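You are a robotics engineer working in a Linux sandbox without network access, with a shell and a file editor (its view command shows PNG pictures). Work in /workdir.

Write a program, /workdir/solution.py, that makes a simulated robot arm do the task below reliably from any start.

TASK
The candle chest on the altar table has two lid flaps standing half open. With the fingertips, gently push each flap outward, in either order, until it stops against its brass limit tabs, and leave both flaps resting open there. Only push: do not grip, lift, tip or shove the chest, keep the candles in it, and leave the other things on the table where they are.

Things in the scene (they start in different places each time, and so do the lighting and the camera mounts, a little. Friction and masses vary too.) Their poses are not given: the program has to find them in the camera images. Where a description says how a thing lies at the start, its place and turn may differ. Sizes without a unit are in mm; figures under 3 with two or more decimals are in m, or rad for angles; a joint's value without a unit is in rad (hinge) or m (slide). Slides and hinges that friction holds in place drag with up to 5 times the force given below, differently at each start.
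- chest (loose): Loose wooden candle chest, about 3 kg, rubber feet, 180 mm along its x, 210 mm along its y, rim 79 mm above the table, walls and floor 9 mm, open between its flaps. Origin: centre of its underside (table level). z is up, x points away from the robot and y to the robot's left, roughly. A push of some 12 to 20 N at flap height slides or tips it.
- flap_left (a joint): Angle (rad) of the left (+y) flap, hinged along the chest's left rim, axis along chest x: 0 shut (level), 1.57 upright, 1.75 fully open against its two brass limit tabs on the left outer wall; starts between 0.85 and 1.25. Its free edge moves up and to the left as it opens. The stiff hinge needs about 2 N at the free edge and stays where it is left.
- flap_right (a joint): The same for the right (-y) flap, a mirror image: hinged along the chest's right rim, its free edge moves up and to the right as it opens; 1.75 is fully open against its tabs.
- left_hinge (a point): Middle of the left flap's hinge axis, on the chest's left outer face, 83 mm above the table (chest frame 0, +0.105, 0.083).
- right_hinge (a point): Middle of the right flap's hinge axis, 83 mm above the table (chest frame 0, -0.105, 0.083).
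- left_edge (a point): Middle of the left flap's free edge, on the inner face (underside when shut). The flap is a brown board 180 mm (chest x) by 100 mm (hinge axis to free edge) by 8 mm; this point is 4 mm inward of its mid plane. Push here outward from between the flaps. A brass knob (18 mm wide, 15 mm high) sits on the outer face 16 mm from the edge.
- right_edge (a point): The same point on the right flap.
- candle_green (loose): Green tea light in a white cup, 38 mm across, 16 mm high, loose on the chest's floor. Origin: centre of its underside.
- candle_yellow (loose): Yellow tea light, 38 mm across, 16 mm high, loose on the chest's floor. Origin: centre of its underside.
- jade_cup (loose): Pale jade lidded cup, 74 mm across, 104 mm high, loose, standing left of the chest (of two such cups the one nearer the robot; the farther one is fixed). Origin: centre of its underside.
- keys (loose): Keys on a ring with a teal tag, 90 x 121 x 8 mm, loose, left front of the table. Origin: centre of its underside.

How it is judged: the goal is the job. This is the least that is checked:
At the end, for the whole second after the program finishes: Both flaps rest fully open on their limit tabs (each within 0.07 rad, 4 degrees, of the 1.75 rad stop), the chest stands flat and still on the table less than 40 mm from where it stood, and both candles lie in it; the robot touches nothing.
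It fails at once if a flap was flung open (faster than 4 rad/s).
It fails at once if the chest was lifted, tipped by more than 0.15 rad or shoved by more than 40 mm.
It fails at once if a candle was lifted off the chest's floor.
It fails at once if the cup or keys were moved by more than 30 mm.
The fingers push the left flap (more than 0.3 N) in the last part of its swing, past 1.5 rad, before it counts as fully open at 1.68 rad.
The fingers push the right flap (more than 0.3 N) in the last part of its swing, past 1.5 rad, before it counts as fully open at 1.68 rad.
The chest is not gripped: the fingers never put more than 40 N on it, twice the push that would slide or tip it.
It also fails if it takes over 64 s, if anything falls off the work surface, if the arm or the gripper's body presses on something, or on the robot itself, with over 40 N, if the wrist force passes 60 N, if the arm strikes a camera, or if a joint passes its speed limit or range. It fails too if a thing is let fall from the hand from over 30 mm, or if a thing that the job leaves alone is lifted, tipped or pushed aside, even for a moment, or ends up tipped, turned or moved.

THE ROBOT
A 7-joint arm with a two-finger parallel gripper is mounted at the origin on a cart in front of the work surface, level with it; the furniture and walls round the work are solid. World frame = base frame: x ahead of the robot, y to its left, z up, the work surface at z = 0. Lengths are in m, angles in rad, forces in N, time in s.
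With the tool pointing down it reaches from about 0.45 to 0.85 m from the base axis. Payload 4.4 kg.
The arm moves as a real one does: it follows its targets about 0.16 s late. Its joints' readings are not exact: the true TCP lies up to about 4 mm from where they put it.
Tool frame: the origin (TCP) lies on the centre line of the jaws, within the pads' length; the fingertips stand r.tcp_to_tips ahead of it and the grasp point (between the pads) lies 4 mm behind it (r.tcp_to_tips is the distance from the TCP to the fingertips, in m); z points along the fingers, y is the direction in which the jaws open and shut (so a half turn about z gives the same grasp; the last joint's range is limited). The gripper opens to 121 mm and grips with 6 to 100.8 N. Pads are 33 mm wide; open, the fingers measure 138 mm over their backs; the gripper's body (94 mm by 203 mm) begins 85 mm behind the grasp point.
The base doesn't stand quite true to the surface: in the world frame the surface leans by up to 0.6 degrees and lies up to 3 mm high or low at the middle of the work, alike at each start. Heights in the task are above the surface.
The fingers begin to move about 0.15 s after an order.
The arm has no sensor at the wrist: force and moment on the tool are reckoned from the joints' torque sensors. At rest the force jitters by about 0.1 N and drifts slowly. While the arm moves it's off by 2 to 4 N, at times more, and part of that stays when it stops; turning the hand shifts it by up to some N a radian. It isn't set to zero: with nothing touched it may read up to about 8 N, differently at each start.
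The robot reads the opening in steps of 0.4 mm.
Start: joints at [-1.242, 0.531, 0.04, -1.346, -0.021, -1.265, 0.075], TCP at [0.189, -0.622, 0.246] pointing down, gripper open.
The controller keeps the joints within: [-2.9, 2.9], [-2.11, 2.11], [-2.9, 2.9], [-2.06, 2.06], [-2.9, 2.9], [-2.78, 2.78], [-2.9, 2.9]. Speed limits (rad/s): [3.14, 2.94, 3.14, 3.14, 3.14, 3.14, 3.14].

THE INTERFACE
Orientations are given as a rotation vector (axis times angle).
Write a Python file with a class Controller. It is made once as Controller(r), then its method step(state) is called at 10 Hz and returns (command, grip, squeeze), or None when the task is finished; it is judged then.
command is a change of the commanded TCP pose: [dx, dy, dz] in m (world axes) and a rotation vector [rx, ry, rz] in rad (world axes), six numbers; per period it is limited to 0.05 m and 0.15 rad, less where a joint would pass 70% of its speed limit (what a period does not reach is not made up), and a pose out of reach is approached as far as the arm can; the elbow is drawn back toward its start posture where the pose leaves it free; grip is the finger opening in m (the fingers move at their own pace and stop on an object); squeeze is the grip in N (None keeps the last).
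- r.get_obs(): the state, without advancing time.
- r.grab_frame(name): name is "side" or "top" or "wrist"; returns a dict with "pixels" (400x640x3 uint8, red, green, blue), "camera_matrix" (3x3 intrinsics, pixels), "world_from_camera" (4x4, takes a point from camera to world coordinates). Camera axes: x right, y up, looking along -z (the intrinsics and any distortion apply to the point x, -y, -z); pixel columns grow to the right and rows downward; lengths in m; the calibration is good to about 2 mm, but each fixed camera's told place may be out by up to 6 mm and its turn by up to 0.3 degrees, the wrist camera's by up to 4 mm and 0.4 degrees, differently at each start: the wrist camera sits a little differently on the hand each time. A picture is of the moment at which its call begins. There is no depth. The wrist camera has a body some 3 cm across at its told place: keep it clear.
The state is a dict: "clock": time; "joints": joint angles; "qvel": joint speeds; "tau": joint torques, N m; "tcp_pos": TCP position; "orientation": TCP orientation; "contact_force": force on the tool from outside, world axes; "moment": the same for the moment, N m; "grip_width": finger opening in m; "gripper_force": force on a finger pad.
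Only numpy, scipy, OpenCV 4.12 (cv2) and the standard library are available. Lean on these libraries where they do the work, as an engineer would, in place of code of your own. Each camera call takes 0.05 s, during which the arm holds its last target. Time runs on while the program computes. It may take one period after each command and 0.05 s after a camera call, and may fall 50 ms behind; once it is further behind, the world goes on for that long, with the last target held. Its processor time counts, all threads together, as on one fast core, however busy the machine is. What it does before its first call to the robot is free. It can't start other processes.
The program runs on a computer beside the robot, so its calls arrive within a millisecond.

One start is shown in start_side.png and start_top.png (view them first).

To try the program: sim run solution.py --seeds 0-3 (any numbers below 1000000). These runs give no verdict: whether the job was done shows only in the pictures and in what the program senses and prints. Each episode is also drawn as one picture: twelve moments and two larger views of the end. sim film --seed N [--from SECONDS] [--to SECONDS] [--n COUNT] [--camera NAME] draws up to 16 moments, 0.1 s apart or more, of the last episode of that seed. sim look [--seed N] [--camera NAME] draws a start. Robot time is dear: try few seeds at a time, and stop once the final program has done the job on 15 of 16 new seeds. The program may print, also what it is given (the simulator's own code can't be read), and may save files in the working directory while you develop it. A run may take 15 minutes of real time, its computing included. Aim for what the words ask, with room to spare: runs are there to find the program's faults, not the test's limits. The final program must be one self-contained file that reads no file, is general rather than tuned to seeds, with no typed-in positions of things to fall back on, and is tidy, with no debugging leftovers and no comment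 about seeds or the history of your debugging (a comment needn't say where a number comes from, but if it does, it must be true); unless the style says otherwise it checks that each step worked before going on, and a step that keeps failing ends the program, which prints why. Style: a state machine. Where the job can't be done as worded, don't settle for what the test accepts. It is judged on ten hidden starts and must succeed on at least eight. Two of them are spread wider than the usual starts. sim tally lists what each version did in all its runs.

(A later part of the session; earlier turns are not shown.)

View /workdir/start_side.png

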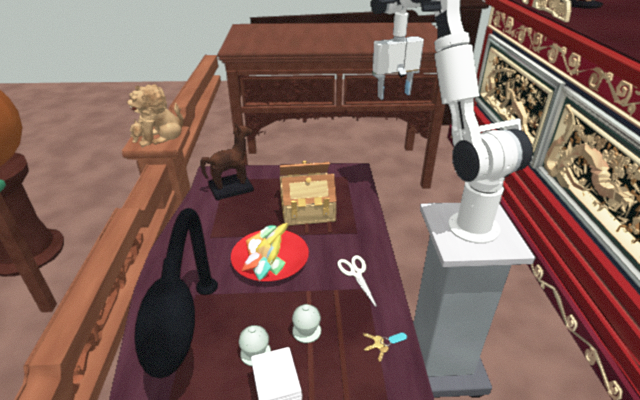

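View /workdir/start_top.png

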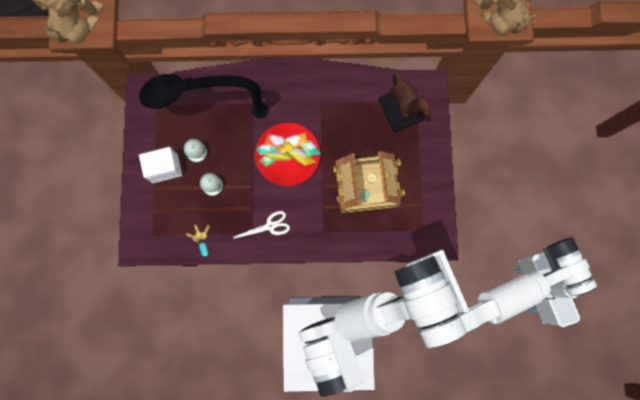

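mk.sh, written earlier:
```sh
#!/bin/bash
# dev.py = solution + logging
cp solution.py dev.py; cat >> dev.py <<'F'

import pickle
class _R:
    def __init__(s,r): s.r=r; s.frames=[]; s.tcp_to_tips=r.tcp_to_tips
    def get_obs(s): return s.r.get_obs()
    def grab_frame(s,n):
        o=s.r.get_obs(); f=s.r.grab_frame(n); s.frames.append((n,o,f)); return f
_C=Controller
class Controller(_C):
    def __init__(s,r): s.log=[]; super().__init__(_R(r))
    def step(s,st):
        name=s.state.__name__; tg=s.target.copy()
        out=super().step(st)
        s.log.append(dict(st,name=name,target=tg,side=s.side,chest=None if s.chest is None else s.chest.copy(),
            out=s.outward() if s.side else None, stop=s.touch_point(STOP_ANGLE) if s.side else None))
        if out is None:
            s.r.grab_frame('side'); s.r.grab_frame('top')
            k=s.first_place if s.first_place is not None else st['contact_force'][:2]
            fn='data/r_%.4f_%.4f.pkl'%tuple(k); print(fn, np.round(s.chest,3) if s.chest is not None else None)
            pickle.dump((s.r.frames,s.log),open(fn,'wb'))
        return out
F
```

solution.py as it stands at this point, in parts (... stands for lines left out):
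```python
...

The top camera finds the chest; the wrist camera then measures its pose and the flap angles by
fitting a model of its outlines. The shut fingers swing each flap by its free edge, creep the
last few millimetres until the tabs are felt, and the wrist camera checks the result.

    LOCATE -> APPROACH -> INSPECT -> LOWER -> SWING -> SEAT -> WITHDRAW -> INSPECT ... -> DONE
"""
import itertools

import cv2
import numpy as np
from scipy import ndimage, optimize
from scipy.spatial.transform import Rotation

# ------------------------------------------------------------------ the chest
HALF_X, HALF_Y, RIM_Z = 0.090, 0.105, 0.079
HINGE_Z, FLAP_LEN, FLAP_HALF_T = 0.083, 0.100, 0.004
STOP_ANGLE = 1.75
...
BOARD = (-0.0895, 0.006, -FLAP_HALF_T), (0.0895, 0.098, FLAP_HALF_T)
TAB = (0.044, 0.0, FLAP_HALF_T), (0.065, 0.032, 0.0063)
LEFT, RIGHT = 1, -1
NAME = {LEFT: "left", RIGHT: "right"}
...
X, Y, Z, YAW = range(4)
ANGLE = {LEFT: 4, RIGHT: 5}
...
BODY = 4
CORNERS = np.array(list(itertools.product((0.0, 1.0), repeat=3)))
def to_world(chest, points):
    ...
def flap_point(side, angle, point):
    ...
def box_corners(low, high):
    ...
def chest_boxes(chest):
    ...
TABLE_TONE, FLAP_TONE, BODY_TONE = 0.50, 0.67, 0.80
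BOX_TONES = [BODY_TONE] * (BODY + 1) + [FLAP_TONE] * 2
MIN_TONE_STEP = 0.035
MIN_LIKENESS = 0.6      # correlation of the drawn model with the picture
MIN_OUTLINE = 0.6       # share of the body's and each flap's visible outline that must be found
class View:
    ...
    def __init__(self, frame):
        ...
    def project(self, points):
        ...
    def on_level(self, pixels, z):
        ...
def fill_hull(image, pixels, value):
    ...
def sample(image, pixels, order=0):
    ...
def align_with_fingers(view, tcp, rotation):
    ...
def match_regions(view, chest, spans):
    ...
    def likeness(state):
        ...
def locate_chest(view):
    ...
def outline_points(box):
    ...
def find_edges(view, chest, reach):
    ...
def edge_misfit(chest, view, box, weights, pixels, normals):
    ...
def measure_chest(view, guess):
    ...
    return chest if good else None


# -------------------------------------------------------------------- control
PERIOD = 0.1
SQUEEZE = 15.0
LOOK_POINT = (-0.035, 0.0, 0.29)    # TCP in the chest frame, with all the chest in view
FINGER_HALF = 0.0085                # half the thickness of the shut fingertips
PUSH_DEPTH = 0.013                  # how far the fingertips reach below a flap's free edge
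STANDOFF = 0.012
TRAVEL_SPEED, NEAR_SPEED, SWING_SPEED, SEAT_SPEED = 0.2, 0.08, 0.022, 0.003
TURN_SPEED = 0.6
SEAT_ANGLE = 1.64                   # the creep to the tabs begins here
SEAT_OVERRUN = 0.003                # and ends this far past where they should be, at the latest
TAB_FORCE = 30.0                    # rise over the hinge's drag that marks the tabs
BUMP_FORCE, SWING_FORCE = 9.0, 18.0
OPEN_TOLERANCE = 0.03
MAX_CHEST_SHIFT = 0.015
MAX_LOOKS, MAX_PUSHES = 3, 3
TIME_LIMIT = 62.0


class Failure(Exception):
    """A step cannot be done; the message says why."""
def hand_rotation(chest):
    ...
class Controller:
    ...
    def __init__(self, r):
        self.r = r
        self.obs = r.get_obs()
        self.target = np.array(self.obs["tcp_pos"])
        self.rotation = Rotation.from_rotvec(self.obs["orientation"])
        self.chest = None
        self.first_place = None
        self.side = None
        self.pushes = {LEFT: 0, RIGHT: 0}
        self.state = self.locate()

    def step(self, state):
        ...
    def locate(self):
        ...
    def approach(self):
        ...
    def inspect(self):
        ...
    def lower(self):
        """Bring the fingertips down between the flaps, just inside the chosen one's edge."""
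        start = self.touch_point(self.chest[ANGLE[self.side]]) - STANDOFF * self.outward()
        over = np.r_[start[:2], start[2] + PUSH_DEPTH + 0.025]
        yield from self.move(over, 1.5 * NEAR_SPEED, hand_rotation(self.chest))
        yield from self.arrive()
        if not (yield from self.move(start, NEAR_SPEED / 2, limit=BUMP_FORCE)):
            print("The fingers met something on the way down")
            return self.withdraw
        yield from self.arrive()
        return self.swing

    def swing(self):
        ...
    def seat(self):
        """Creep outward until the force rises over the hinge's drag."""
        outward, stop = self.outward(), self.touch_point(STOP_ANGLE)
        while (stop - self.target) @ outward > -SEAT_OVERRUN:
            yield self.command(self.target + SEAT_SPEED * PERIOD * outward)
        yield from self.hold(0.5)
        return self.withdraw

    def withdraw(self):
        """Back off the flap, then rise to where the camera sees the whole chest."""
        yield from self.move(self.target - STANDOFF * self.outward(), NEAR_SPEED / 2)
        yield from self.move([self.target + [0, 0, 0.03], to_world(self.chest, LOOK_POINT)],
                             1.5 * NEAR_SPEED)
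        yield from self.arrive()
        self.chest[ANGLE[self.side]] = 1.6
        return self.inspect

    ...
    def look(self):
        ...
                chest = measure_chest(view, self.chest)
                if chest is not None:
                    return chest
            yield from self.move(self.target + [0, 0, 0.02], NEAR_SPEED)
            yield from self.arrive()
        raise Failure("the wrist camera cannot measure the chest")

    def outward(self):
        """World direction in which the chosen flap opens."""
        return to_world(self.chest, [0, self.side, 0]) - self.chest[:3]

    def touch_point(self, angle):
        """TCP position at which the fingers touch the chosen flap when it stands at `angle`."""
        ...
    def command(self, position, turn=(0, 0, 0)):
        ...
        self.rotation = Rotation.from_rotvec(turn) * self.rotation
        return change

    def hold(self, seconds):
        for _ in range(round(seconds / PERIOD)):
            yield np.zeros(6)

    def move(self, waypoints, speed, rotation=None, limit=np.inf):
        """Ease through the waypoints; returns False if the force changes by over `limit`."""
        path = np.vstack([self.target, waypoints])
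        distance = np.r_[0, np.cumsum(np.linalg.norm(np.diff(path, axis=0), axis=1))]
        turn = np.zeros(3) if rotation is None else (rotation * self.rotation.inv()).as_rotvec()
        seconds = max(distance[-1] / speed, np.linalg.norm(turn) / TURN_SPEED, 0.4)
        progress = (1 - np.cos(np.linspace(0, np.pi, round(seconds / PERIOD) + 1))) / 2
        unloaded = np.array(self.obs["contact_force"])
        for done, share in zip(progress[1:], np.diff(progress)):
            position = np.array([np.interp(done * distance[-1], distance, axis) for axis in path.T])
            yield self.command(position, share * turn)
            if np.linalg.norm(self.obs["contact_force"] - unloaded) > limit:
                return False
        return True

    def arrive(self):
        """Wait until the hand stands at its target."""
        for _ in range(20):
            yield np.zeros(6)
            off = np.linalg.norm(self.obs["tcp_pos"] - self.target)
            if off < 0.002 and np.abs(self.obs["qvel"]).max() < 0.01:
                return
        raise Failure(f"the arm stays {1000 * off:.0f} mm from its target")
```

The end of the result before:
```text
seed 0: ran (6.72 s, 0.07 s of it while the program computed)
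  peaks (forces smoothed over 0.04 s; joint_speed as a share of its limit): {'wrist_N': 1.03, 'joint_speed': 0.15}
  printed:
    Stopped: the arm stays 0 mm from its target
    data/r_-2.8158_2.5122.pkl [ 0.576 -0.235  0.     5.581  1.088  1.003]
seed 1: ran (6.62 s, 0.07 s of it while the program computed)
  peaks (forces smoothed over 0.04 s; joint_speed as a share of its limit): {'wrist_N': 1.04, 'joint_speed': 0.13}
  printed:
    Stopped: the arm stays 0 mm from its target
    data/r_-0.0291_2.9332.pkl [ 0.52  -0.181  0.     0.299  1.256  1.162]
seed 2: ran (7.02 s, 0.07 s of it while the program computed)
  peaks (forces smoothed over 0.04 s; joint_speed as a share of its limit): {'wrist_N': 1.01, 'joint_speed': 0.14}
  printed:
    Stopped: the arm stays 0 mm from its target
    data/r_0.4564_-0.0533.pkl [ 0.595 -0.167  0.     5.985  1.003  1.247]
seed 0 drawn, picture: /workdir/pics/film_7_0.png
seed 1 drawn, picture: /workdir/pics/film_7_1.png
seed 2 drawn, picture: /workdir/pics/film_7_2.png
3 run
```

```bash
cd /workdir; python3 -c "
import pickle,glob,numpy as np
np.set_printoptions(precision=4,suppress=True,linewidth=200)
fr,log=pickle.load(open(sorted(glob.glob('data/r_*'))[0],'rb'))
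for l in log[-24:]: print(l['clock'],l['tcp_pos']-l['target'],l['qvel'],l['contact_force'])
"; rm data/r_*
```

```text
2.9167 [-0.0126 -0.0175  0.001 ] [ 0.2833  0.0442  0.0451  0.0543 -0.0221 -0.0218 -0.1627] [ 0.4941  1.312  -2.1849]
3.0167 [-0.0096 -0.0134  0.0008] [ 0.2423  0.0529  0.0032  0.0644 -0.0156 -0.0193 -0.1356] [1.8061 2.1532 0.2042]
3.1167 [-0.0062 -0.0088  0.0005] [ 0.2009  0.0496 -0.0137  0.0561 -0.0013 -0.0135 -0.1064] [ 2.0187  2.6354 -1.3303]
3.2167 [-0.0028 -0.004   0.0003] [ 0.1612  0.0359 -0.072   0.0466  0.0008 -0.0113 -0.077 ] [ 1.6413  2.555  -0.5889]
3.3167 [-0.0008 -0.0017  0.0002] [ 0.1229  0.0229 -0.1099  0.0357  0.004  -0.0067 -0.0511] [ 0.5558  2.0136 -0.7314]
3.4167 [-0.0004 -0.0011  0.0003] [ 0.1026  0.0155 -0.1229  0.0277  0.027  -0.0029 -0.0364] [ 0.1215  2.2793 -0.7183]
3.5167 [-0.0003 -0.001   0.0003] [ 0.0928  0.014  -0.1176  0.0246  0.0266 -0.0015 -0.0306] [ 0.1629  2.3013 -0.8029]
3.6167 [-0.0002 -0.0009  0.0003] [ 0.0931  0.0143 -0.1145  0.0232  0.0256 -0.001  -0.0288] [ 0.4702  2.3345 -1.0255]
3.7167 [-0.0002 -0.0007  0.0003] [ 0.0891  0.0149 -0.1087  0.0221  0.0236  0.0003 -0.0277] [ 0.2971  2.3686 -1.2889]
3.8167 [-0.0001 -0.0006  0.0003] [ 0.0871  0.0151 -0.1043  0.0207  0.0242 -0.0026 -0.0262] [ 0.326   2.89   -1.7869]
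3.9167 [-0.     -0.0005  0.0003] [ 0.0834  0.0148 -0.1016  0.0181  0.0236 -0.0011 -0.0236] [ 0.1812  2.8708 -1.4298]
4.0167 [-0.     -0.0004  0.0003] [ 0.0799  0.0137 -0.0985  0.0191  0.023  -0.0002 -0.026 ] [ 0.0763  2.8349 -1.416 ]
4.1167 [ 0.     -0.0004  0.0003] [ 0.0759  0.0115 -0.0948  0.0166  0.0218 -0.0012 -0.0255] [ 0.1361  2.9567 -1.5698]
4.2167 [ 0.     -0.0004  0.0003] [ 0.0733  0.0134 -0.092   0.0183  0.0219  0.0003 -0.0247] [ 0.0488  2.8393 -1.6191]
4.3167 [ 0.     -0.0003  0.0003] [ 0.0707  0.013  -0.0888  0.0175  0.02   -0.0006 -0.0242] [ 0.0687  2.9203 -1.6056]
4.4167 [ 0.     -0.0003  0.0003] [ 0.0674  0.0129 -0.0851  0.018   0.0193 -0.002  -0.0224] [ 0.0111  2.9044 -1.6387]
4.5167 [ 0.     -0.0003  0.0003] [ 0.0671  0.0134 -0.0825  0.0166  0.019  -0.0002 -0.0203] [ 0.0145  2.8617 -1.7071]
4.6167 [ 0.     -0.0003  0.0003] [ 0.0625  0.0127 -0.0775  0.0163  0.0179  0.     -0.0211] [-0.0483  2.8475 -1.705 ]
4.7167 [ 0.     -0.0003  0.0003] [ 0.0587  0.0114 -0.0786  0.0143  0.0183 -0.0044 -0.0209] [-0.0871  2.9312 -1.758 ]
4.8167 [ 0.     -0.0003  0.0003] [ 0.0575  0.0086 -0.0735  0.0127  0.0184 -0.0027 -0.0196] [-0.0075  2.991  -1.7025]
4.9167 [ 0.     -0.0003  0.0003] [ 0.0534  0.0112 -0.0717  0.0131  0.0185  0.     -0.0189] [-0.003   2.8643 -1.7207]
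5.0167 [ 0.     -0.0003  0.0003] [ 0.0539  0.0113 -0.0682  0.0134  0.0169 -0.0014 -0.0148] [-0.0408  2.8514 -1.6164]
5.1167 [ 0.     -0.0003  0.0003] [ 0.051   0.0097 -0.0648  0.0144  0.0176 -0.0019 -0.018 ] [ 0.0104  2.883  -1.5259]
5.2167 [ 0.     -0.0003  0.0003] [ 0.0521  0.0102 -0.0624  0.0134  0.0169 -0.001  -0.0161] [-0.0291  2.9332 -1.4639]
```

```bash
cd /workdir; python3 - <<'E'
s=open('solution.py').read()
s=s.replace("""            yield np.zeros(6)
            off = np.linalg.norm(self.obs["tcp_pos"] - self.target)
            if off < 0.002 and np.abs(self.obs["qvel"]).max() < 0.01:
""","""            before = np.array(self.obs["tcp_pos"])
            yield np.zeros(6)
            off = np.linalg.norm(self.obs["tcp_pos"] - self.target)
            if off < 0.002 and np.linalg.norm(self.obs["tcp_pos"] - before) < 0.0003:
""")
open('solution.py','w').write(s)
E
./mk.sh; sim run dev.py --seeds 0-2
cat > pl.py <<'E'
import pickle,glob,numpy as np,cv2,sys,os
fs=sorted(glob.glob('data/r_*'),key=os.path.getmtime)[-int(sys.argv[1]):]
rows=[]
for f in fs:
    fr,log=pickle.load(open(f,'rb')); col=[]
    for side in (1,-1):
        im=np.full((300,900,3),255,np.uint8)
        I=[i for i,l in enumerate(log) if l['side']==side and l['name'] in('swing','seat')]
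        if I:
            I=list(range(I[0],I[0]+np.argmax(np.diff(I+[10**6])>1)+6)); L=[log[i] for i in I]; o=L[0]['out']; st=L[0]['stop']; f0=L[0]['contact_force']
            P=lambda d,F:(int(800+d*1000*(8 if d<-0.015 else 8)),int(250-F*12))
            for F in range(0,21,5): cv2.line(im,P(-.1,F),P(.02,F),(200,200,200))
            for d in range(-90,11,10): cv2.line(im,P(d/1000,-4),P(d/1000,20),(0,0,0) if d==0 else (220,220,220))
            for g,c in ((lambda l:-(l['contact_force']-f0)@o,(0,0,255)),(lambda l:-(l['contact_force']-f0)[2],(255,0,0))):
                pts=[P((l['tcp_pos']-st)@o,g(l)) for l in L]
                cv2.polylines(im,[np.array(pts)],False,c)
                for p in pts: cv2.circle(im,p,2,c,-1)
            if len(sys.argv)>2:
                print(f,side)
                for l in L:
                    if l['name']!='swing': print('  %.2f tgt %.2f pos %.2f F %.2f Fz %.2f %s'%(l['clock'],(l['target']-st)@o*1e3,(l['tcp_pos']-st)@o*1e3,-(l['contact_force']-f0)@o,-(l['contact_force']-f0)[2],l['name']))
        cv2.putText(im,f+' %d'%side,(5,20),0,.5,(0,0,0)); col.append(im)
    rows.append(np.hstack(col))
cv2.imwrite('m.png',np.vstack(rows))
E
python3 pl.py 3 v | head -120
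```

View /workdir/m.png

```text
seed 0: ran (30.57 s, 0.07 s of it while the program computed)
  peaks (forces smoothed over 0.04 s; joint_speed as a share of its limit): {'wrist_N': 9.95, 'joint_speed': 0.15}
  printed:
    Flaps at 1.074 (left) and 1.012 (right) rad; chest moved 0.0 mm
    Flaps at 1.736 (left) and 1.011 (right) rad; chest moved 0.4 mm
    Flaps at 1.736 (left) and 1.730 (right) rad; chest moved 0.2 mm
    Done: both flaps rest on their tabs
    data/r_0.5738_-0.2297.pkl [ 0.574 -0.23   0.     5.58   1.736  1.73 ]
seed 1: ran (28.97 s, 0.07 s of it while the program computed)
  peaks (forces smoothed over 0.04 s; joint_speed as a share of its limit): {'wrist_N': 14.36, 'joint_speed': 0.13}
  printed:
    Flaps at 1.224 (left) and 1.148 (right) rad; chest moved 0.0 mm
    Flaps at 1.746 (left) and 1.147 (right) rad; chest moved 0.3 mm
    Flaps at 1.747 (left) and 1.768 (right) rad; chest moved 0.1 mm
    Done: both flaps rest on their tabs
    data/r_0.5238_-0.1904.pkl [ 5.240e-01 -1.900e-01 -1.000e-03  2.840e-01  1.747e+00  1.768e+00]
seed 2: ran (30.32 s, 0.12 s of it while the program computed)
  peaks (forces smoothed over 0.04 s; joint_speed as a share of its limit): {'wrist_N': 7.5, 'joint_speed': 0.14}
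  printed:
    Flaps at 0.962 (left) and 1.220 (right) rad; chest moved 0.0 mm
    Flaps at 1.744 (left) and 1.219 (right) rad; chest moved 0.5 mm
    Flaps at 1.744 (left) and 1.759 (right) rad; chest moved 0.2 mm
    Done: both flaps rest on their tabs
    data/r_0.5880_-0.1662.pkl [ 0.588 -0.166 -0.     5.969  1.744  1.759]
seed 0 drawn, picture: /workdir/pics/film_10_0.png
seed 1 drawn, picture: /workdir/pics/film_10_1.png
seed 2 drawn, picture: /workdir/pics/film_10_2.png
3 run
data/r_0.5238_-0.1904.pkl 1
  8.67 tgt -9.21 pos -10.05 F 4.52 Fz -1.57 seat
  8.77 tgt -8.91 pos -9.70 F 4.45 Fz 0.56 seat
  8.87 tgt -8.61 pos -9.33 F 4.44 Fz 2.20 seat
  8.97 tgt -8.31 pos -8.99 F 4.43 Fz 0.79 seat
  9.07 tgt -8.01 pos -8.68 F 4.61 Fz -0.67 seat
  9.17 tgt -7.71 pos -8.37 F 5.13 Fz -1.35 seat
  9.27 tgt -7.41 pos -8.15 F 4.77 Fz -1.49 seat
  9.37 tgt -7.11 pos -7.94 F 4.67 Fz -1.93 seat
  9.47 tgt -6.81 pos -7.66 F 4.93 Fz -1.63 seat
  9.57 tgt -6.51 pos -7.36 F 4.85 Fz -1.72 seat
  9.67 tgt -6.21 pos -7.04 F 4.73 Fz -1.76 seat
  9.77 tgt -5.91 pos -6.71 F 4.48 Fz -1.81 seat
  9.87 tgt -5.61 pos -6.37 F 4.69 Fz -0.95 seat
  9.97 tgt -5.31 pos -6.04 F 4.80 Fz -0.01 seat
  10.07 tgt -5.01 pos -5.70 F 4.88 Fz 0.33 seat
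  10.17 tgt -4.71 pos -5.38 F 5.18 Fz 0.59 seat
  10.27 tgt -4.41 pos -5.07 F 5.47 Fz 1.82 seat
  10.37 tgt -4.11 pos -4.81 F 5.53 Fz 2.41 seat
  10.47 tgt -3.81 pos -4.57 F 5.36 Fz 2.63 seat
  10.57 tgt -3.51 pos -4.31 F 5.10 Fz 2.74 seat
  10.67 tgt -3.21 pos -4.03 F 5.27 Fz 2.45 seat
  10.77 tgt -2.91 pos -3.74 F 5.66 Fz 2.84 seat
  10.87 tgt -2.61 pos -3.46 F 5.36 Fz 2.53 seat
  10.97 tgt -2.31 pos -3.18 F 5.27 Fz 2.79 seat
  11.07 tgt -2.01 pos -2.91 F 5.25 Fz 2.95 seat
  11.17 tgt -1.71 pos -2.63 F 5.48 Fz 3.00 seat
  11.27 tgt -1.41 pos -2.35 F 5.74 Fz 3.32 seat
  11.37 tgt -1.11 pos -2.02 F 5.77 Fz 2.69 seat
  11.47 tgt -0.81 pos -1.67 F 5.99 Fz 2.44 seat
  11.57 tgt -0.51 pos -1.35 F 5.95 Fz 2.51 seat
  11.67 tgt -0.21 pos -1.03 F 6.21 Fz 2.61 seat
  11.77 tgt 0.09 pos -0.72 F 5.86 Fz 3.14 seat
  11.87 tgt 0.39 pos -0.40 F 6.46 Fz 3.20 seat
  11.97 tgt 0.69 pos -0.10 F 6.58 Fz 3.26 seat
  12.07 tgt 0.99 pos -0.07 F 7.86 Fz 3.59 seat
  12.17 tgt 1.29 pos -0.04 F 8.54 Fz 4.17 seat
  12.27 tgt 1.59 pos -0.02 F 9.16 Fz 4.43 seat
  12.37 tgt 1.89 pos 0.01 F 9.93 Fz 4.73 seat
  12.47 tgt 2.19 pos 0.03 F 10.63 Fz 4.62 seat
  12.57 tgt 2.49 pos 0.05 F 11.26 Fz 4.82 seat
  12.67 tgt 2.79 pos 0.08 F 11.74 Fz 4.89 seat
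  12.77 tgt 3.09 pos 0.10 F 12.48 Fz 5.11 seat
  12.87 tgt 3.09 pos 0.12 F 13.03 Fz 5.54 seat
  12.97 tgt 3.09 pos 0.12 F 13.05 Fz 6.43 seat
  13.07 tgt 3.09 pos 0.12 F 13.37 Fz 7.21 seat
  13.17 tgt 3.09 pos 0.12 F 13.46 Fz 7.94 seat
  13.27 tgt 3.09 pos 0.12 F 13.50 Fz 8.55 seat
  13.37 tgt 1.33 pos 0.12 F 13.23 Fz 7.90 withdraw
  13.47 tgt -2.91 pos 0.05 F 9.83 Fz 5.03 withdraw
  13.57 tgt -7.15 pos -0.28 F 1.11 Fz 0.11 withdraw
  13.67 tgt -8.91 pos -3.13 F 0.68 Fz 0.26 withdraw
  13.77 tgt -8.91 pos -6.13 F 0.08 Fz 2.17 withdraw
data/r_0.5238_-0.1904.pkl -1
  20.82 tgt -9.21 pos -9.38 F 2.20 Fz -4.77 seat
  20.92 tgt -8.91 pos -9.12 F 2.45 Fz -4.40 seat
  21.02 tgt -8.61 pos -8.85 F 2.44 Fz -4.56 seat
  21.12 tgt -8.31 pos -8.58 F 2.18 Fz -4.42 seat
  21.22 tgt -8.01 pos -8.29 F 1.93 Fz -4.16 seat
  21.32 tgt -7.71 pos -8.00 F 2.55 Fz -4.29 seat
  21.42 tgt -7.41 pos -7.71 F 2.65 Fz -4.31 seat
  21.52 tgt -7.11 pos -7.42 F 2.95 Fz -4.27 seat
  21.62 tgt -6.81 pos -7.13 F 2.84 Fz -4.26 seat
  21.72 tgt -6.51 pos -6.84 F 2.97 Fz -4.04 seat
  21.82 tgt -6.21 pos -6.55 F 3.19 Fz -4.18 seat
  21.92 tgt -5.91 pos -6.26 F 3.28 Fz -4.13 seat
  22.02 tgt -5.61 pos -5.97 F 3.17 Fz -3.49 seat
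  22.12 tgt -5.31 pos -5.68 F 3.23 Fz -3.42 seat
  22.22 tgt -5.01 pos -5.40 F 3.18 Fz -3.34 seat
  22.32 tgt -4.71 pos -5.11 F 3.05 Fz -3.41 seat
  22.42 tgt -4.41 pos -4.82 F 3.30 Fz -3.35 seat
  22.52 tgt -4.11 pos -4.54 F 3.24 Fz -3.52 seat
  22.62 tgt -3.81 pos -4.25 F 3.75 Fz -3.45 seat
  22.72 tgt -3.51 pos -3.97 F 3.92 Fz -3.12 seat
  22.82 tgt -3.21 pos -3.68 F 3.54 Fz -3.20 seat
  22.92 tgt -2.91 pos -3.40 F 4.03 Fz -3.18 seat
  23.02 tgt -2.61 pos -3.13 F 4.44 Fz -3.22 seat
  23.12 tgt -2.31 pos -2.84 F 4.46 Fz -3.26 seat
  23.22 tgt -2.01 pos -2.57 F 4.31 Fz -2.92 seat
  23.32 tgt -1.71 pos -2.29 F 4.28 Fz -2.92 seat
  23.42 tgt -1.41 pos -2.01 F 4.23 Fz -2.63 seat
  23.52 tgt -1.11 pos -1.73 F 4.45 Fz -2.48 seat
  23.62 tgt -0.81 pos -1.46 F 4.64 Fz -2.25 seat
  23.72 tgt -0.51 pos -1.18 F 4.48 Fz -2.03 seat
  23.82 tgt -0.21 pos -0.91 F 4.26 Fz -1.95 seat
  23.92 tgt 0.09 pos -0.64 F 4.17 Fz -1.33 seat
  24.02 tgt 0.39 pos -0.36 F 4.48 Fz -1.04 seat
  24.12 tgt 0.69 pos -0.09 F 4.17 Fz -0.67 seat
  24.22 tgt 0.99 pos 0.18 F 4.52 Fz -0.74 seat
  24.32 tgt 1.29 pos 0.45 F 4.43 Fz -0.77 seat
  24.42 tgt 1.59 pos 0.72 F 4.83 Fz -0.43 seat
  24.52 tgt 1.89 pos 0.98 F 4.85 Fz 0.00 seat
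  24.62 tgt 2.19 pos 1.25 F 4.71 Fz 0.04 seat
  24.72 tgt 2.49 pos 1.52 F 5.10 Fz -0.01 seat
  24.82 tgt 2.79 pos 1.78 F 4.82 Fz 0.28 seat
  24.92 tgt 3.09 pos 2.04 F 4.70 Fz 0.34 seat
  25.02 tgt 3.09 pos 2.30 F 4.56 Fz 0.56 seat
  25.12 tgt 3.09 pos 2.38 F 4.74 Fz 0.30 seat
  25.22 tgt 3.09 pos 2.38 F 4.98 Fz 0.13 seat
  25.32 tgt 3.09 pos 2.38 F 5.01 Fz -0.08 seat
  25.42 tgt 3.09 pos 2.38 F 5.08 Fz -0.21 seat
  25.52 tgt 1.33 pos 2.39 F 5.13 Fz -0.20 withdraw
  25.62 tgt -2.91 pos 2.31 F 2.11 Fz -0.50 withdraw
  25.72 tgt -7.15 pos 0.92 F -1.03 Fz 0.64 withdraw
  25.82 tgt -8.91 pos -2.92 F -0.49 Fz 0.64 withdraw
  25.92 tgt -8.91 pos -6.35 F -0.11 Fz 1.34 withdraw
data/r_0.5880_-0.1662.pkl 1
  10.17 tgt -9.21 pos -9.95 F 2.10 Fz -0.72 seat
  10.27 tgt -8.91 pos -9.74 F 2.25 Fz -0.43 seat
  10.37 tgt -8.61 pos -9.47 F 2.36 Fz -0.47 seat
  10.47 tgt -8.31 pos -9.16 F 2.45 Fz -0.30 seat
  10.57 tgt -8.01 pos -8.84 F 2.67 Fz -0.29 seat
  10.67 tgt -7.71 pos -8.51 F 2.09 Fz -0.38 seat
  10.77 tgt -7.41 pos -8.20 F 2.21 Fz -0.24 seat
  10.87 tgt -7.11 pos -7.89 F 2.48 Fz 0.12 seat
  10.97 tgt -6.81 pos -7.59 F 2.64 Fz 0.28 seat
  11.07 tgt -6.51 pos -7.29 F 2.90 Fz 0.48 seat
  11.17 tgt -6.21 pos -6.99 F 2.51 Fz 0.42 seat
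  11.27 tgt -5.91 pos -6.69 F 2.51 Fz 0.27 seat
  11.37 tgt -5.61 pos -6.39 F 2.75 Fz 0.37 seat
```

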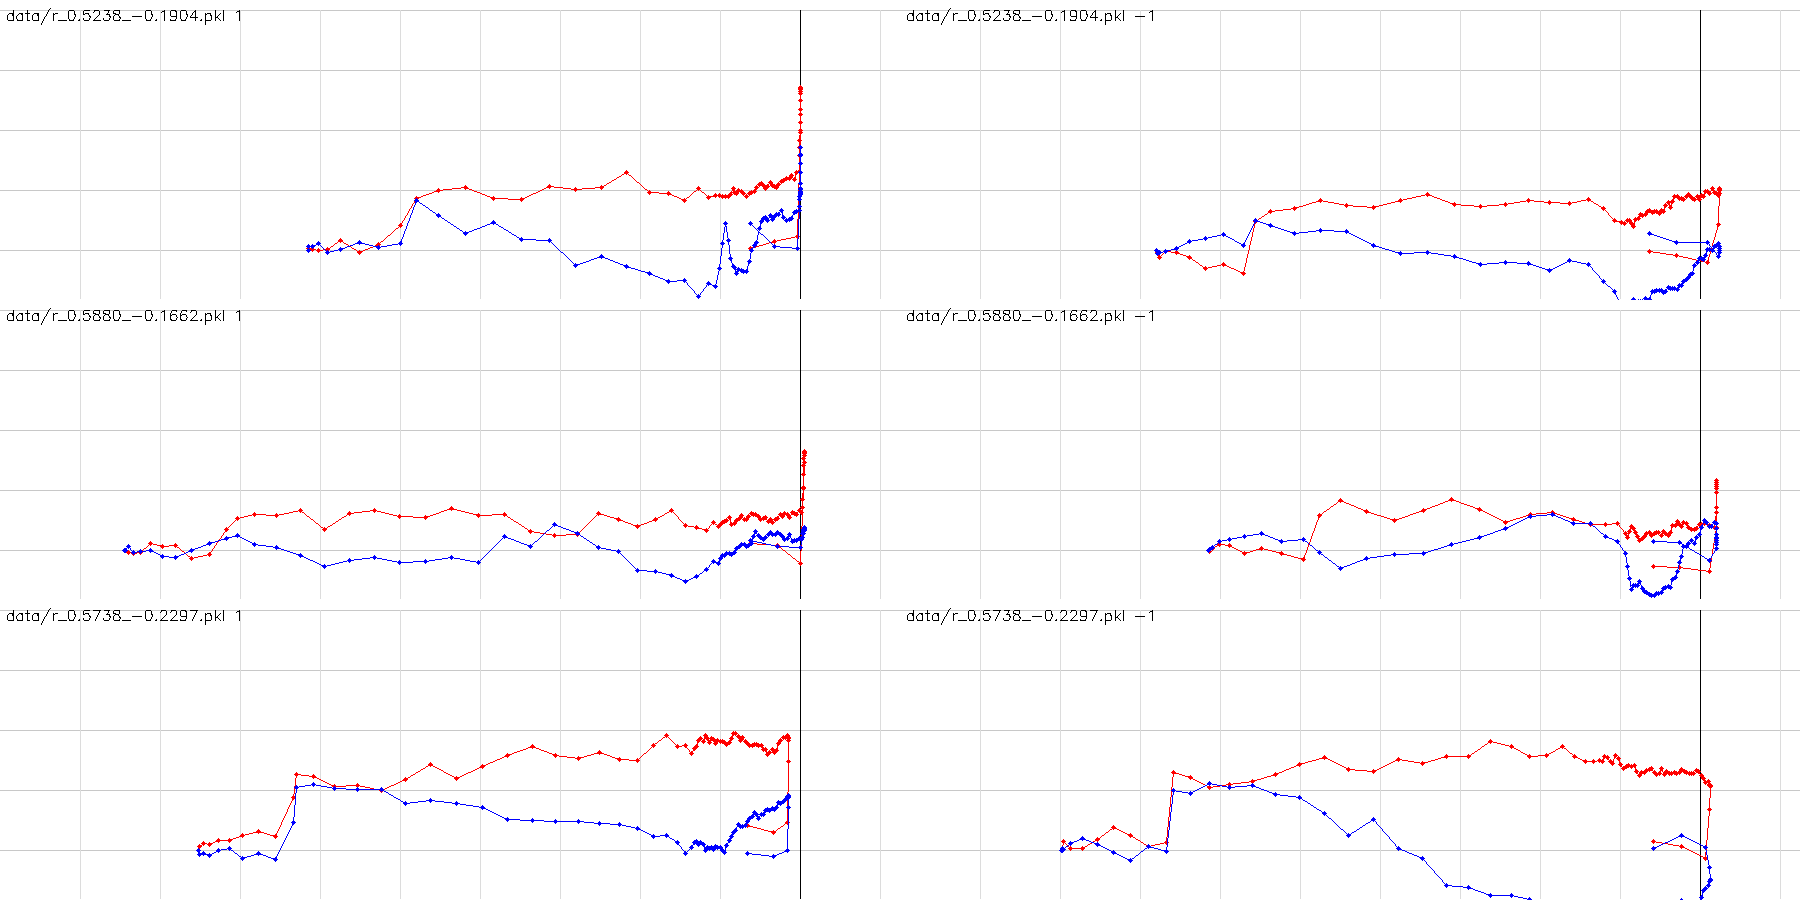

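```bash
cd /workdir; python3 - <<'E'
s=open('solution.py').read()
def rep(a,b):
    global s
    assert a in s,a
    s=s.replace(a,b)
a=s.index("SEAT_ANGLE = 1.64"); b=s.index("MAX_CHEST_SHIFT =")
s=s[:a]+'''SEAT_ANGLE = 1.66                   # the creep to the tabs begins here
TAB_WINDOW = 0.005                  # the tabs lie within this of where the camera puts them
# On the tabs, the fingers advance less than STALL_TRAVEL in STALL_PERIODS as the force rises.
STALL_PERIODS, STALL_TRAVEL, STALL_RISE = 3, 0.0003, 1.0
RETRY_FORCE = 2.0                   # each further push on a flap presses this much harder
BUMP_FORCE, PUSH_FORCE = 9.0, 16.0  # limits going down and pushing outward
OPEN_TOLERANCE = 0.035
'''+s[b:]
rep("PUSH_DEPTH = 0.013 ","PUSH_DEPTH = 0.012 ")
rep("FINGER_HALF = 0.0085 ","FINGER_HALF = 0.008  ")
rep("import itertools\n","import itertools\nfrom collections import deque\n")
rep("        self.state = self.locate()","        self.drag = {}\n        self.unloaded = None\n        self.state = self.locate()")
a=s.index("        if not (yield from self.move(start"); b=s.index("    def withdraw")
s=s[:a]+'''        self.tare()
        if not (yield from self.move(start, NEAR_SPEED / 2, halt=lambda: self.load()[2] > BUMP_FORCE)):
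            print("The fingers met something on the way down")
            return self.withdraw
        yield from self.arrive()
        return self.swing

    def swing(self):
        """Carry the flap's free edge along its arc to a little short of the tabs."""
        index = ANGLE[self.side]
        angles = np.linspace(min(self.chest[index], SEAT_ANGLE), SEAT_ANGLE, 20)
        self.tare()
        if not (yield from self.move([self.touch_point(angle) for angle in angles], SWING_SPEED,
                                     halt=lambda: self.push_force() > PUSH_FORCE)):
            print(f"The {NAME[self.side]} flap resists too much")
            self.chest[index] = angles.mean()
            return self.withdraw
        self.chest[index] = STOP_ANGLE
        self.drag.setdefault(self.side, self.push_force())
        return self.seat

    def seat(self):
        """Creep on along the arc until the fingers stall against the tabs."""
        stop = self.touch_point(STOP_ANGLE)
        heading = stop - self.touch_point(SEAT_ANGLE)
        heading /= np.linalg.norm(heading)
        least_force = self.drag[self.side] + RETRY_FORCE * (self.pushes[self.side] - 1)
        recent = deque(maxlen=STALL_PERIODS + 1)
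        while True:
            yield self.command(self.target + SEAT_SPEED * PERIOD * heading)
            place, force = (self.obs["tcp_pos"] - stop) @ self.outward(), self.push_force()
            recent.append((place, force))
            travel, rise = np.subtract(recent[-1], recent[0])
            stalled = len(recent) == recent.maxlen and travel < STALL_TRAVEL and rise > STALL_RISE
            if stalled and place > -TAB_WINDOW and force > least_force:
                print(f"The {NAME[self.side]} flap met its tabs at {force:.1f} N")
                return self.withdraw
            if place > TAB_WINDOW or force > PUSH_FORCE:
                print(f"The {NAME[self.side]} flap's tabs were not felt")
                return self.withdraw

'''+s[b:]
rep("        self.chest[ANGLE[self.side]] = 1.6\n","")
rep('''    def outward(self):''','''    def tare(self):
        self.unloaded = np.array(self.obs["contact_force"])

    def load(self):
        """Force on the fingers since the last tare."""
        return self.obs["contact_force"] - self.unloaded

    def push_force(self):
        return -self.load() @ self.outward()

    def outward(self):''')
rep("rotation=None, limit=np.inf):","rotation=None, halt=lambda: False):")
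rep("returns False if the force changes by over `limit`.","returns False if `halt` cuts the move short.")
rep('''        unloaded = np.array(self.obs["contact_force"])
        for done''','''        for done''')
rep('''if np.linalg.norm(self.obs["contact_force"] - unloaded) > limit:''',"if halt():")
rep('''        if not (yield from self.move(start, NEAR_SPEED / 2, halt=lambda: self.load()[2] > BUMP_FORCE)):''','''        if not (yield from self.move(start, NEAR_SPEED / 2,
                                     halt=lambda: self.load()[2] > BUMP_FORCE)):''')
open('solution.py','w').write(s)
E
./mk.sh
cat > ov.py <<'E'
from solution import *
import pickle,glob,os,sys,solution
np.set_printoptions(precision=4, suppress=True)
fs=sorted(glob.glob('data/r_*'),key=os.path.getmtime)[-int(sys.argv[1]):]
rows=[]
for f in fs:
    fr,log=pickle.load(open(f,'rb')); W=[x for x in fr if x[0]=='wrist']
    C=[]
    for l in log:
        if l['name']=='inspect' or l is log[-1]: pass
    n,o,F=W[-1]; v=View(F); align_with_fingers(v,o['tcp_pos'],Rotation.from_rotvec(o['orientation'])); c=log[-1]['chest']
    st,sh=find_edges(v,c,2); e=edge_misfit(c,v,*st); print(f,len(W),np.round(sh[4:],2),'like %.2f'%match_regions(v,c,{})[1],'med %.2f'%np.median(abs(e)),c)
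    S=2; im=cv2.resize(v.rgb[...,::-1],None,fx=S,fy=S,interpolation=cv2.INTER_CUBIC)
    for p,x in zip(st[2],e): cv2.circle(im,tuple(np.round((p+.5)*S-.5).astype(int)),1,(0,255,0) if abs(x)<1 else (255,0,0),-1)
    sv=View(fr[-2][2]); u,w=sv.project(c[:3]+[0,0,.1]).astype(int)
    rows.append(np.vstack([im[60:600,300:1000],cv2.resize(sv.rgb[w-50:w+50,u-70:u+70,::-1],None,fx=5,fy=5,interpolation=cv2.INTER_CUBIC)]))
cv2.imwrite('m2.png',np.hstack(rows[-3:]))
E
python3 ov.py 3
mkdir -p looks; for s in $(seq 100 147); do p=$(sim look --seed $s --camera top | awk '{print $2}'); mv $p looks/$s.png; done
cat > sv.py <<'E'
from solution import *
import pickle,glob
f=pickle.load(open(glob.glob('data/p0*')[0],'rb'))['top']; T=[]
for p in sorted(glob.glob('looks/*')):
    im=cv2.imread(p); v=View(dict(f,pixels=im[...,::-1].copy())); c=locate_chest(v)
    if c is None: print(p,None)
    else:
        print(p,np.round([c[0],c[1],np.hypot(*c[:2]),np.degrees((c[3]+np.pi)%(2*np.pi)-np.pi),match_regions(v,c,{})[1]],2))
        for b in v.project(chest_boxes(c))[5:]: cv2.polylines(im,[cv2.convexHull(np.round(b).astype(np.int32))],True,(255,255,0),1)
    T.append(im[80:280,280:480])
cv2.imwrite('m.png',np.vstack([np.hstack(T[i:i+8]) for i in range(0,48,8)]))
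E
python3 sv.py
```

View /workdir/m2.png

View /workdir/m.png

```text
data/r_0.5238_-0.1904.pkl 3 [1.   1.   0.99] like 0.88 med 0.15 [ 0.5237 -0.1905 -0.0009  0.2844  1.7475  1.7677]
data/r_0.5880_-0.1662.pkl 3 [1. 1. 1.] like 0.94 med 0.17 [ 0.5878 -0.1664 -0.0005  5.9691  1.7435  1.7585]
data/r_0.5738_-0.2297.pkl 3 [1. 1. 1.] like 0.90 med 0.22 [ 0.5739 -0.2297  0.0002  5.5801  1.7355  1.7299]
looks/100.png [  0.57  -0.22   0.61 -39.35   0.92]
looks/101.png [ 0.48 -0.15  0.51 23.78  0.95]
looks/102.png [ 0.53 -0.05  0.53 27.84  0.75]
looks/103.png [ 0.53 -0.23  0.58  2.85  0.93]
looks/104.png [  0.51  -0.09   0.52 -14.66   0.92]
looks/105.png [ 0.52 -0.05  0.52 11.38  0.85]
looks/106.png [ 0.52 -0.09  0.53 -6.46  0.91]
looks/107.png [ 0.45 -0.18  0.48 -8.94  0.91]
looks/108.png [  0.63  -0.19   0.66 -15.62   0.91]
looks/109.png [  0.47  -0.18   0.5  -17.08   0.94]
looks/110.png [ 0.47 -0.25  0.53  1.2   0.91]
looks/111.png [ 0.41 -0.26  0.49  0.13  0.81]
looks/112.png [  0.54  -0.1    0.55 -23.94   0.85]
looks/113.png [ 0.56 -0.29  0.63 13.06  0.85]
looks/114.png [ 0.51 -0.31  0.6  -1.08  0.85]
looks/115.png [ 0.47 -0.14  0.5  -2.09  0.91]
looks/116.png [ 0.5   0.03  0.5  26.83  0.67]
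looks/117.png [ 0.53 -0.34  0.63 -6.53  0.78]
looks/118.png [ 0.65 -0.14  0.66 -5.73  0.87]
looks/119.png [  0.47  -0.17   0.5  -18.63   0.93]
looks/120.png [ 0.54 -0.26  0.6  -8.51  0.93]
looks/121.png [ 0.57 -0.21  0.6   1.71  0.93]
looks/122.png [  0.65  -0.19   0.68 -15.35   0.93]
looks/123.png [  0.65  -0.14   0.67 -17.61   0.86]
looks/124.png [ 0.52 -0.04  0.52 37.92  0.78]
looks/125.png [ 0.62 -0.23  0.66  2.11  0.92]
looks/126.png [ 0.59 -0.1   0.59 -1.23  0.92]
looks/127.png [ 0.46 -0.3   0.55  9.69  0.84]
looks/128.png [  0.66  -0.08   0.67 -16.93   0.85]
looks/129.png [ 0.48 -0.22  0.53  0.12  0.94]
looks/130.png [ 0.48 -0.1   0.49 -7.02  0.92]
looks/131.png [ 0.6  -0.26  0.65 -8.57  0.94]
looks/132.png [ 0.49 -0.09  0.5  -4.1   0.94]
looks/133.png [ 0.61 -0.11  0.62  4.73  0.91]
looks/134.png [  0.62  -0.26   0.68 -11.11   0.88]
looks/135.png [ 0.5  -0.17  0.53  1.55  0.91]
looks/136.png [ 0.52 -0.18  0.55 -1.53  0.9 ]
looks/137.png [ 0.48 -0.2   0.52  0.03  0.93]
looks/138.png [ 0.48 -0.17  0.51 12.48  0.88]
looks/139.png [  0.54  -0.19   0.58 -16.03   0.96]
looks/140.png [ 4.900e-01 -1.000e-02  4.900e-01  1.986e+01  8.400e-01]
looks/141.png [  0.46  -0.13   0.48 -31.33   0.93]
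looks/142.png [ 0.49 -0.24  0.55  1.8   0.94]
looks/143.png [ 0.49 -0.04  0.49  4.74  0.9 ]
looks/144.png [  0.63  -0.11   0.64 -21.97   0.9 ]
looks/145.png [  0.53  -0.27   0.6  -18.88   0.89]
looks/146.png [ 0.45 -0.21  0.49 -0.52  0.82]
looks/147.png [  0.5   -0.17   0.53 -16.75   0.93]
```

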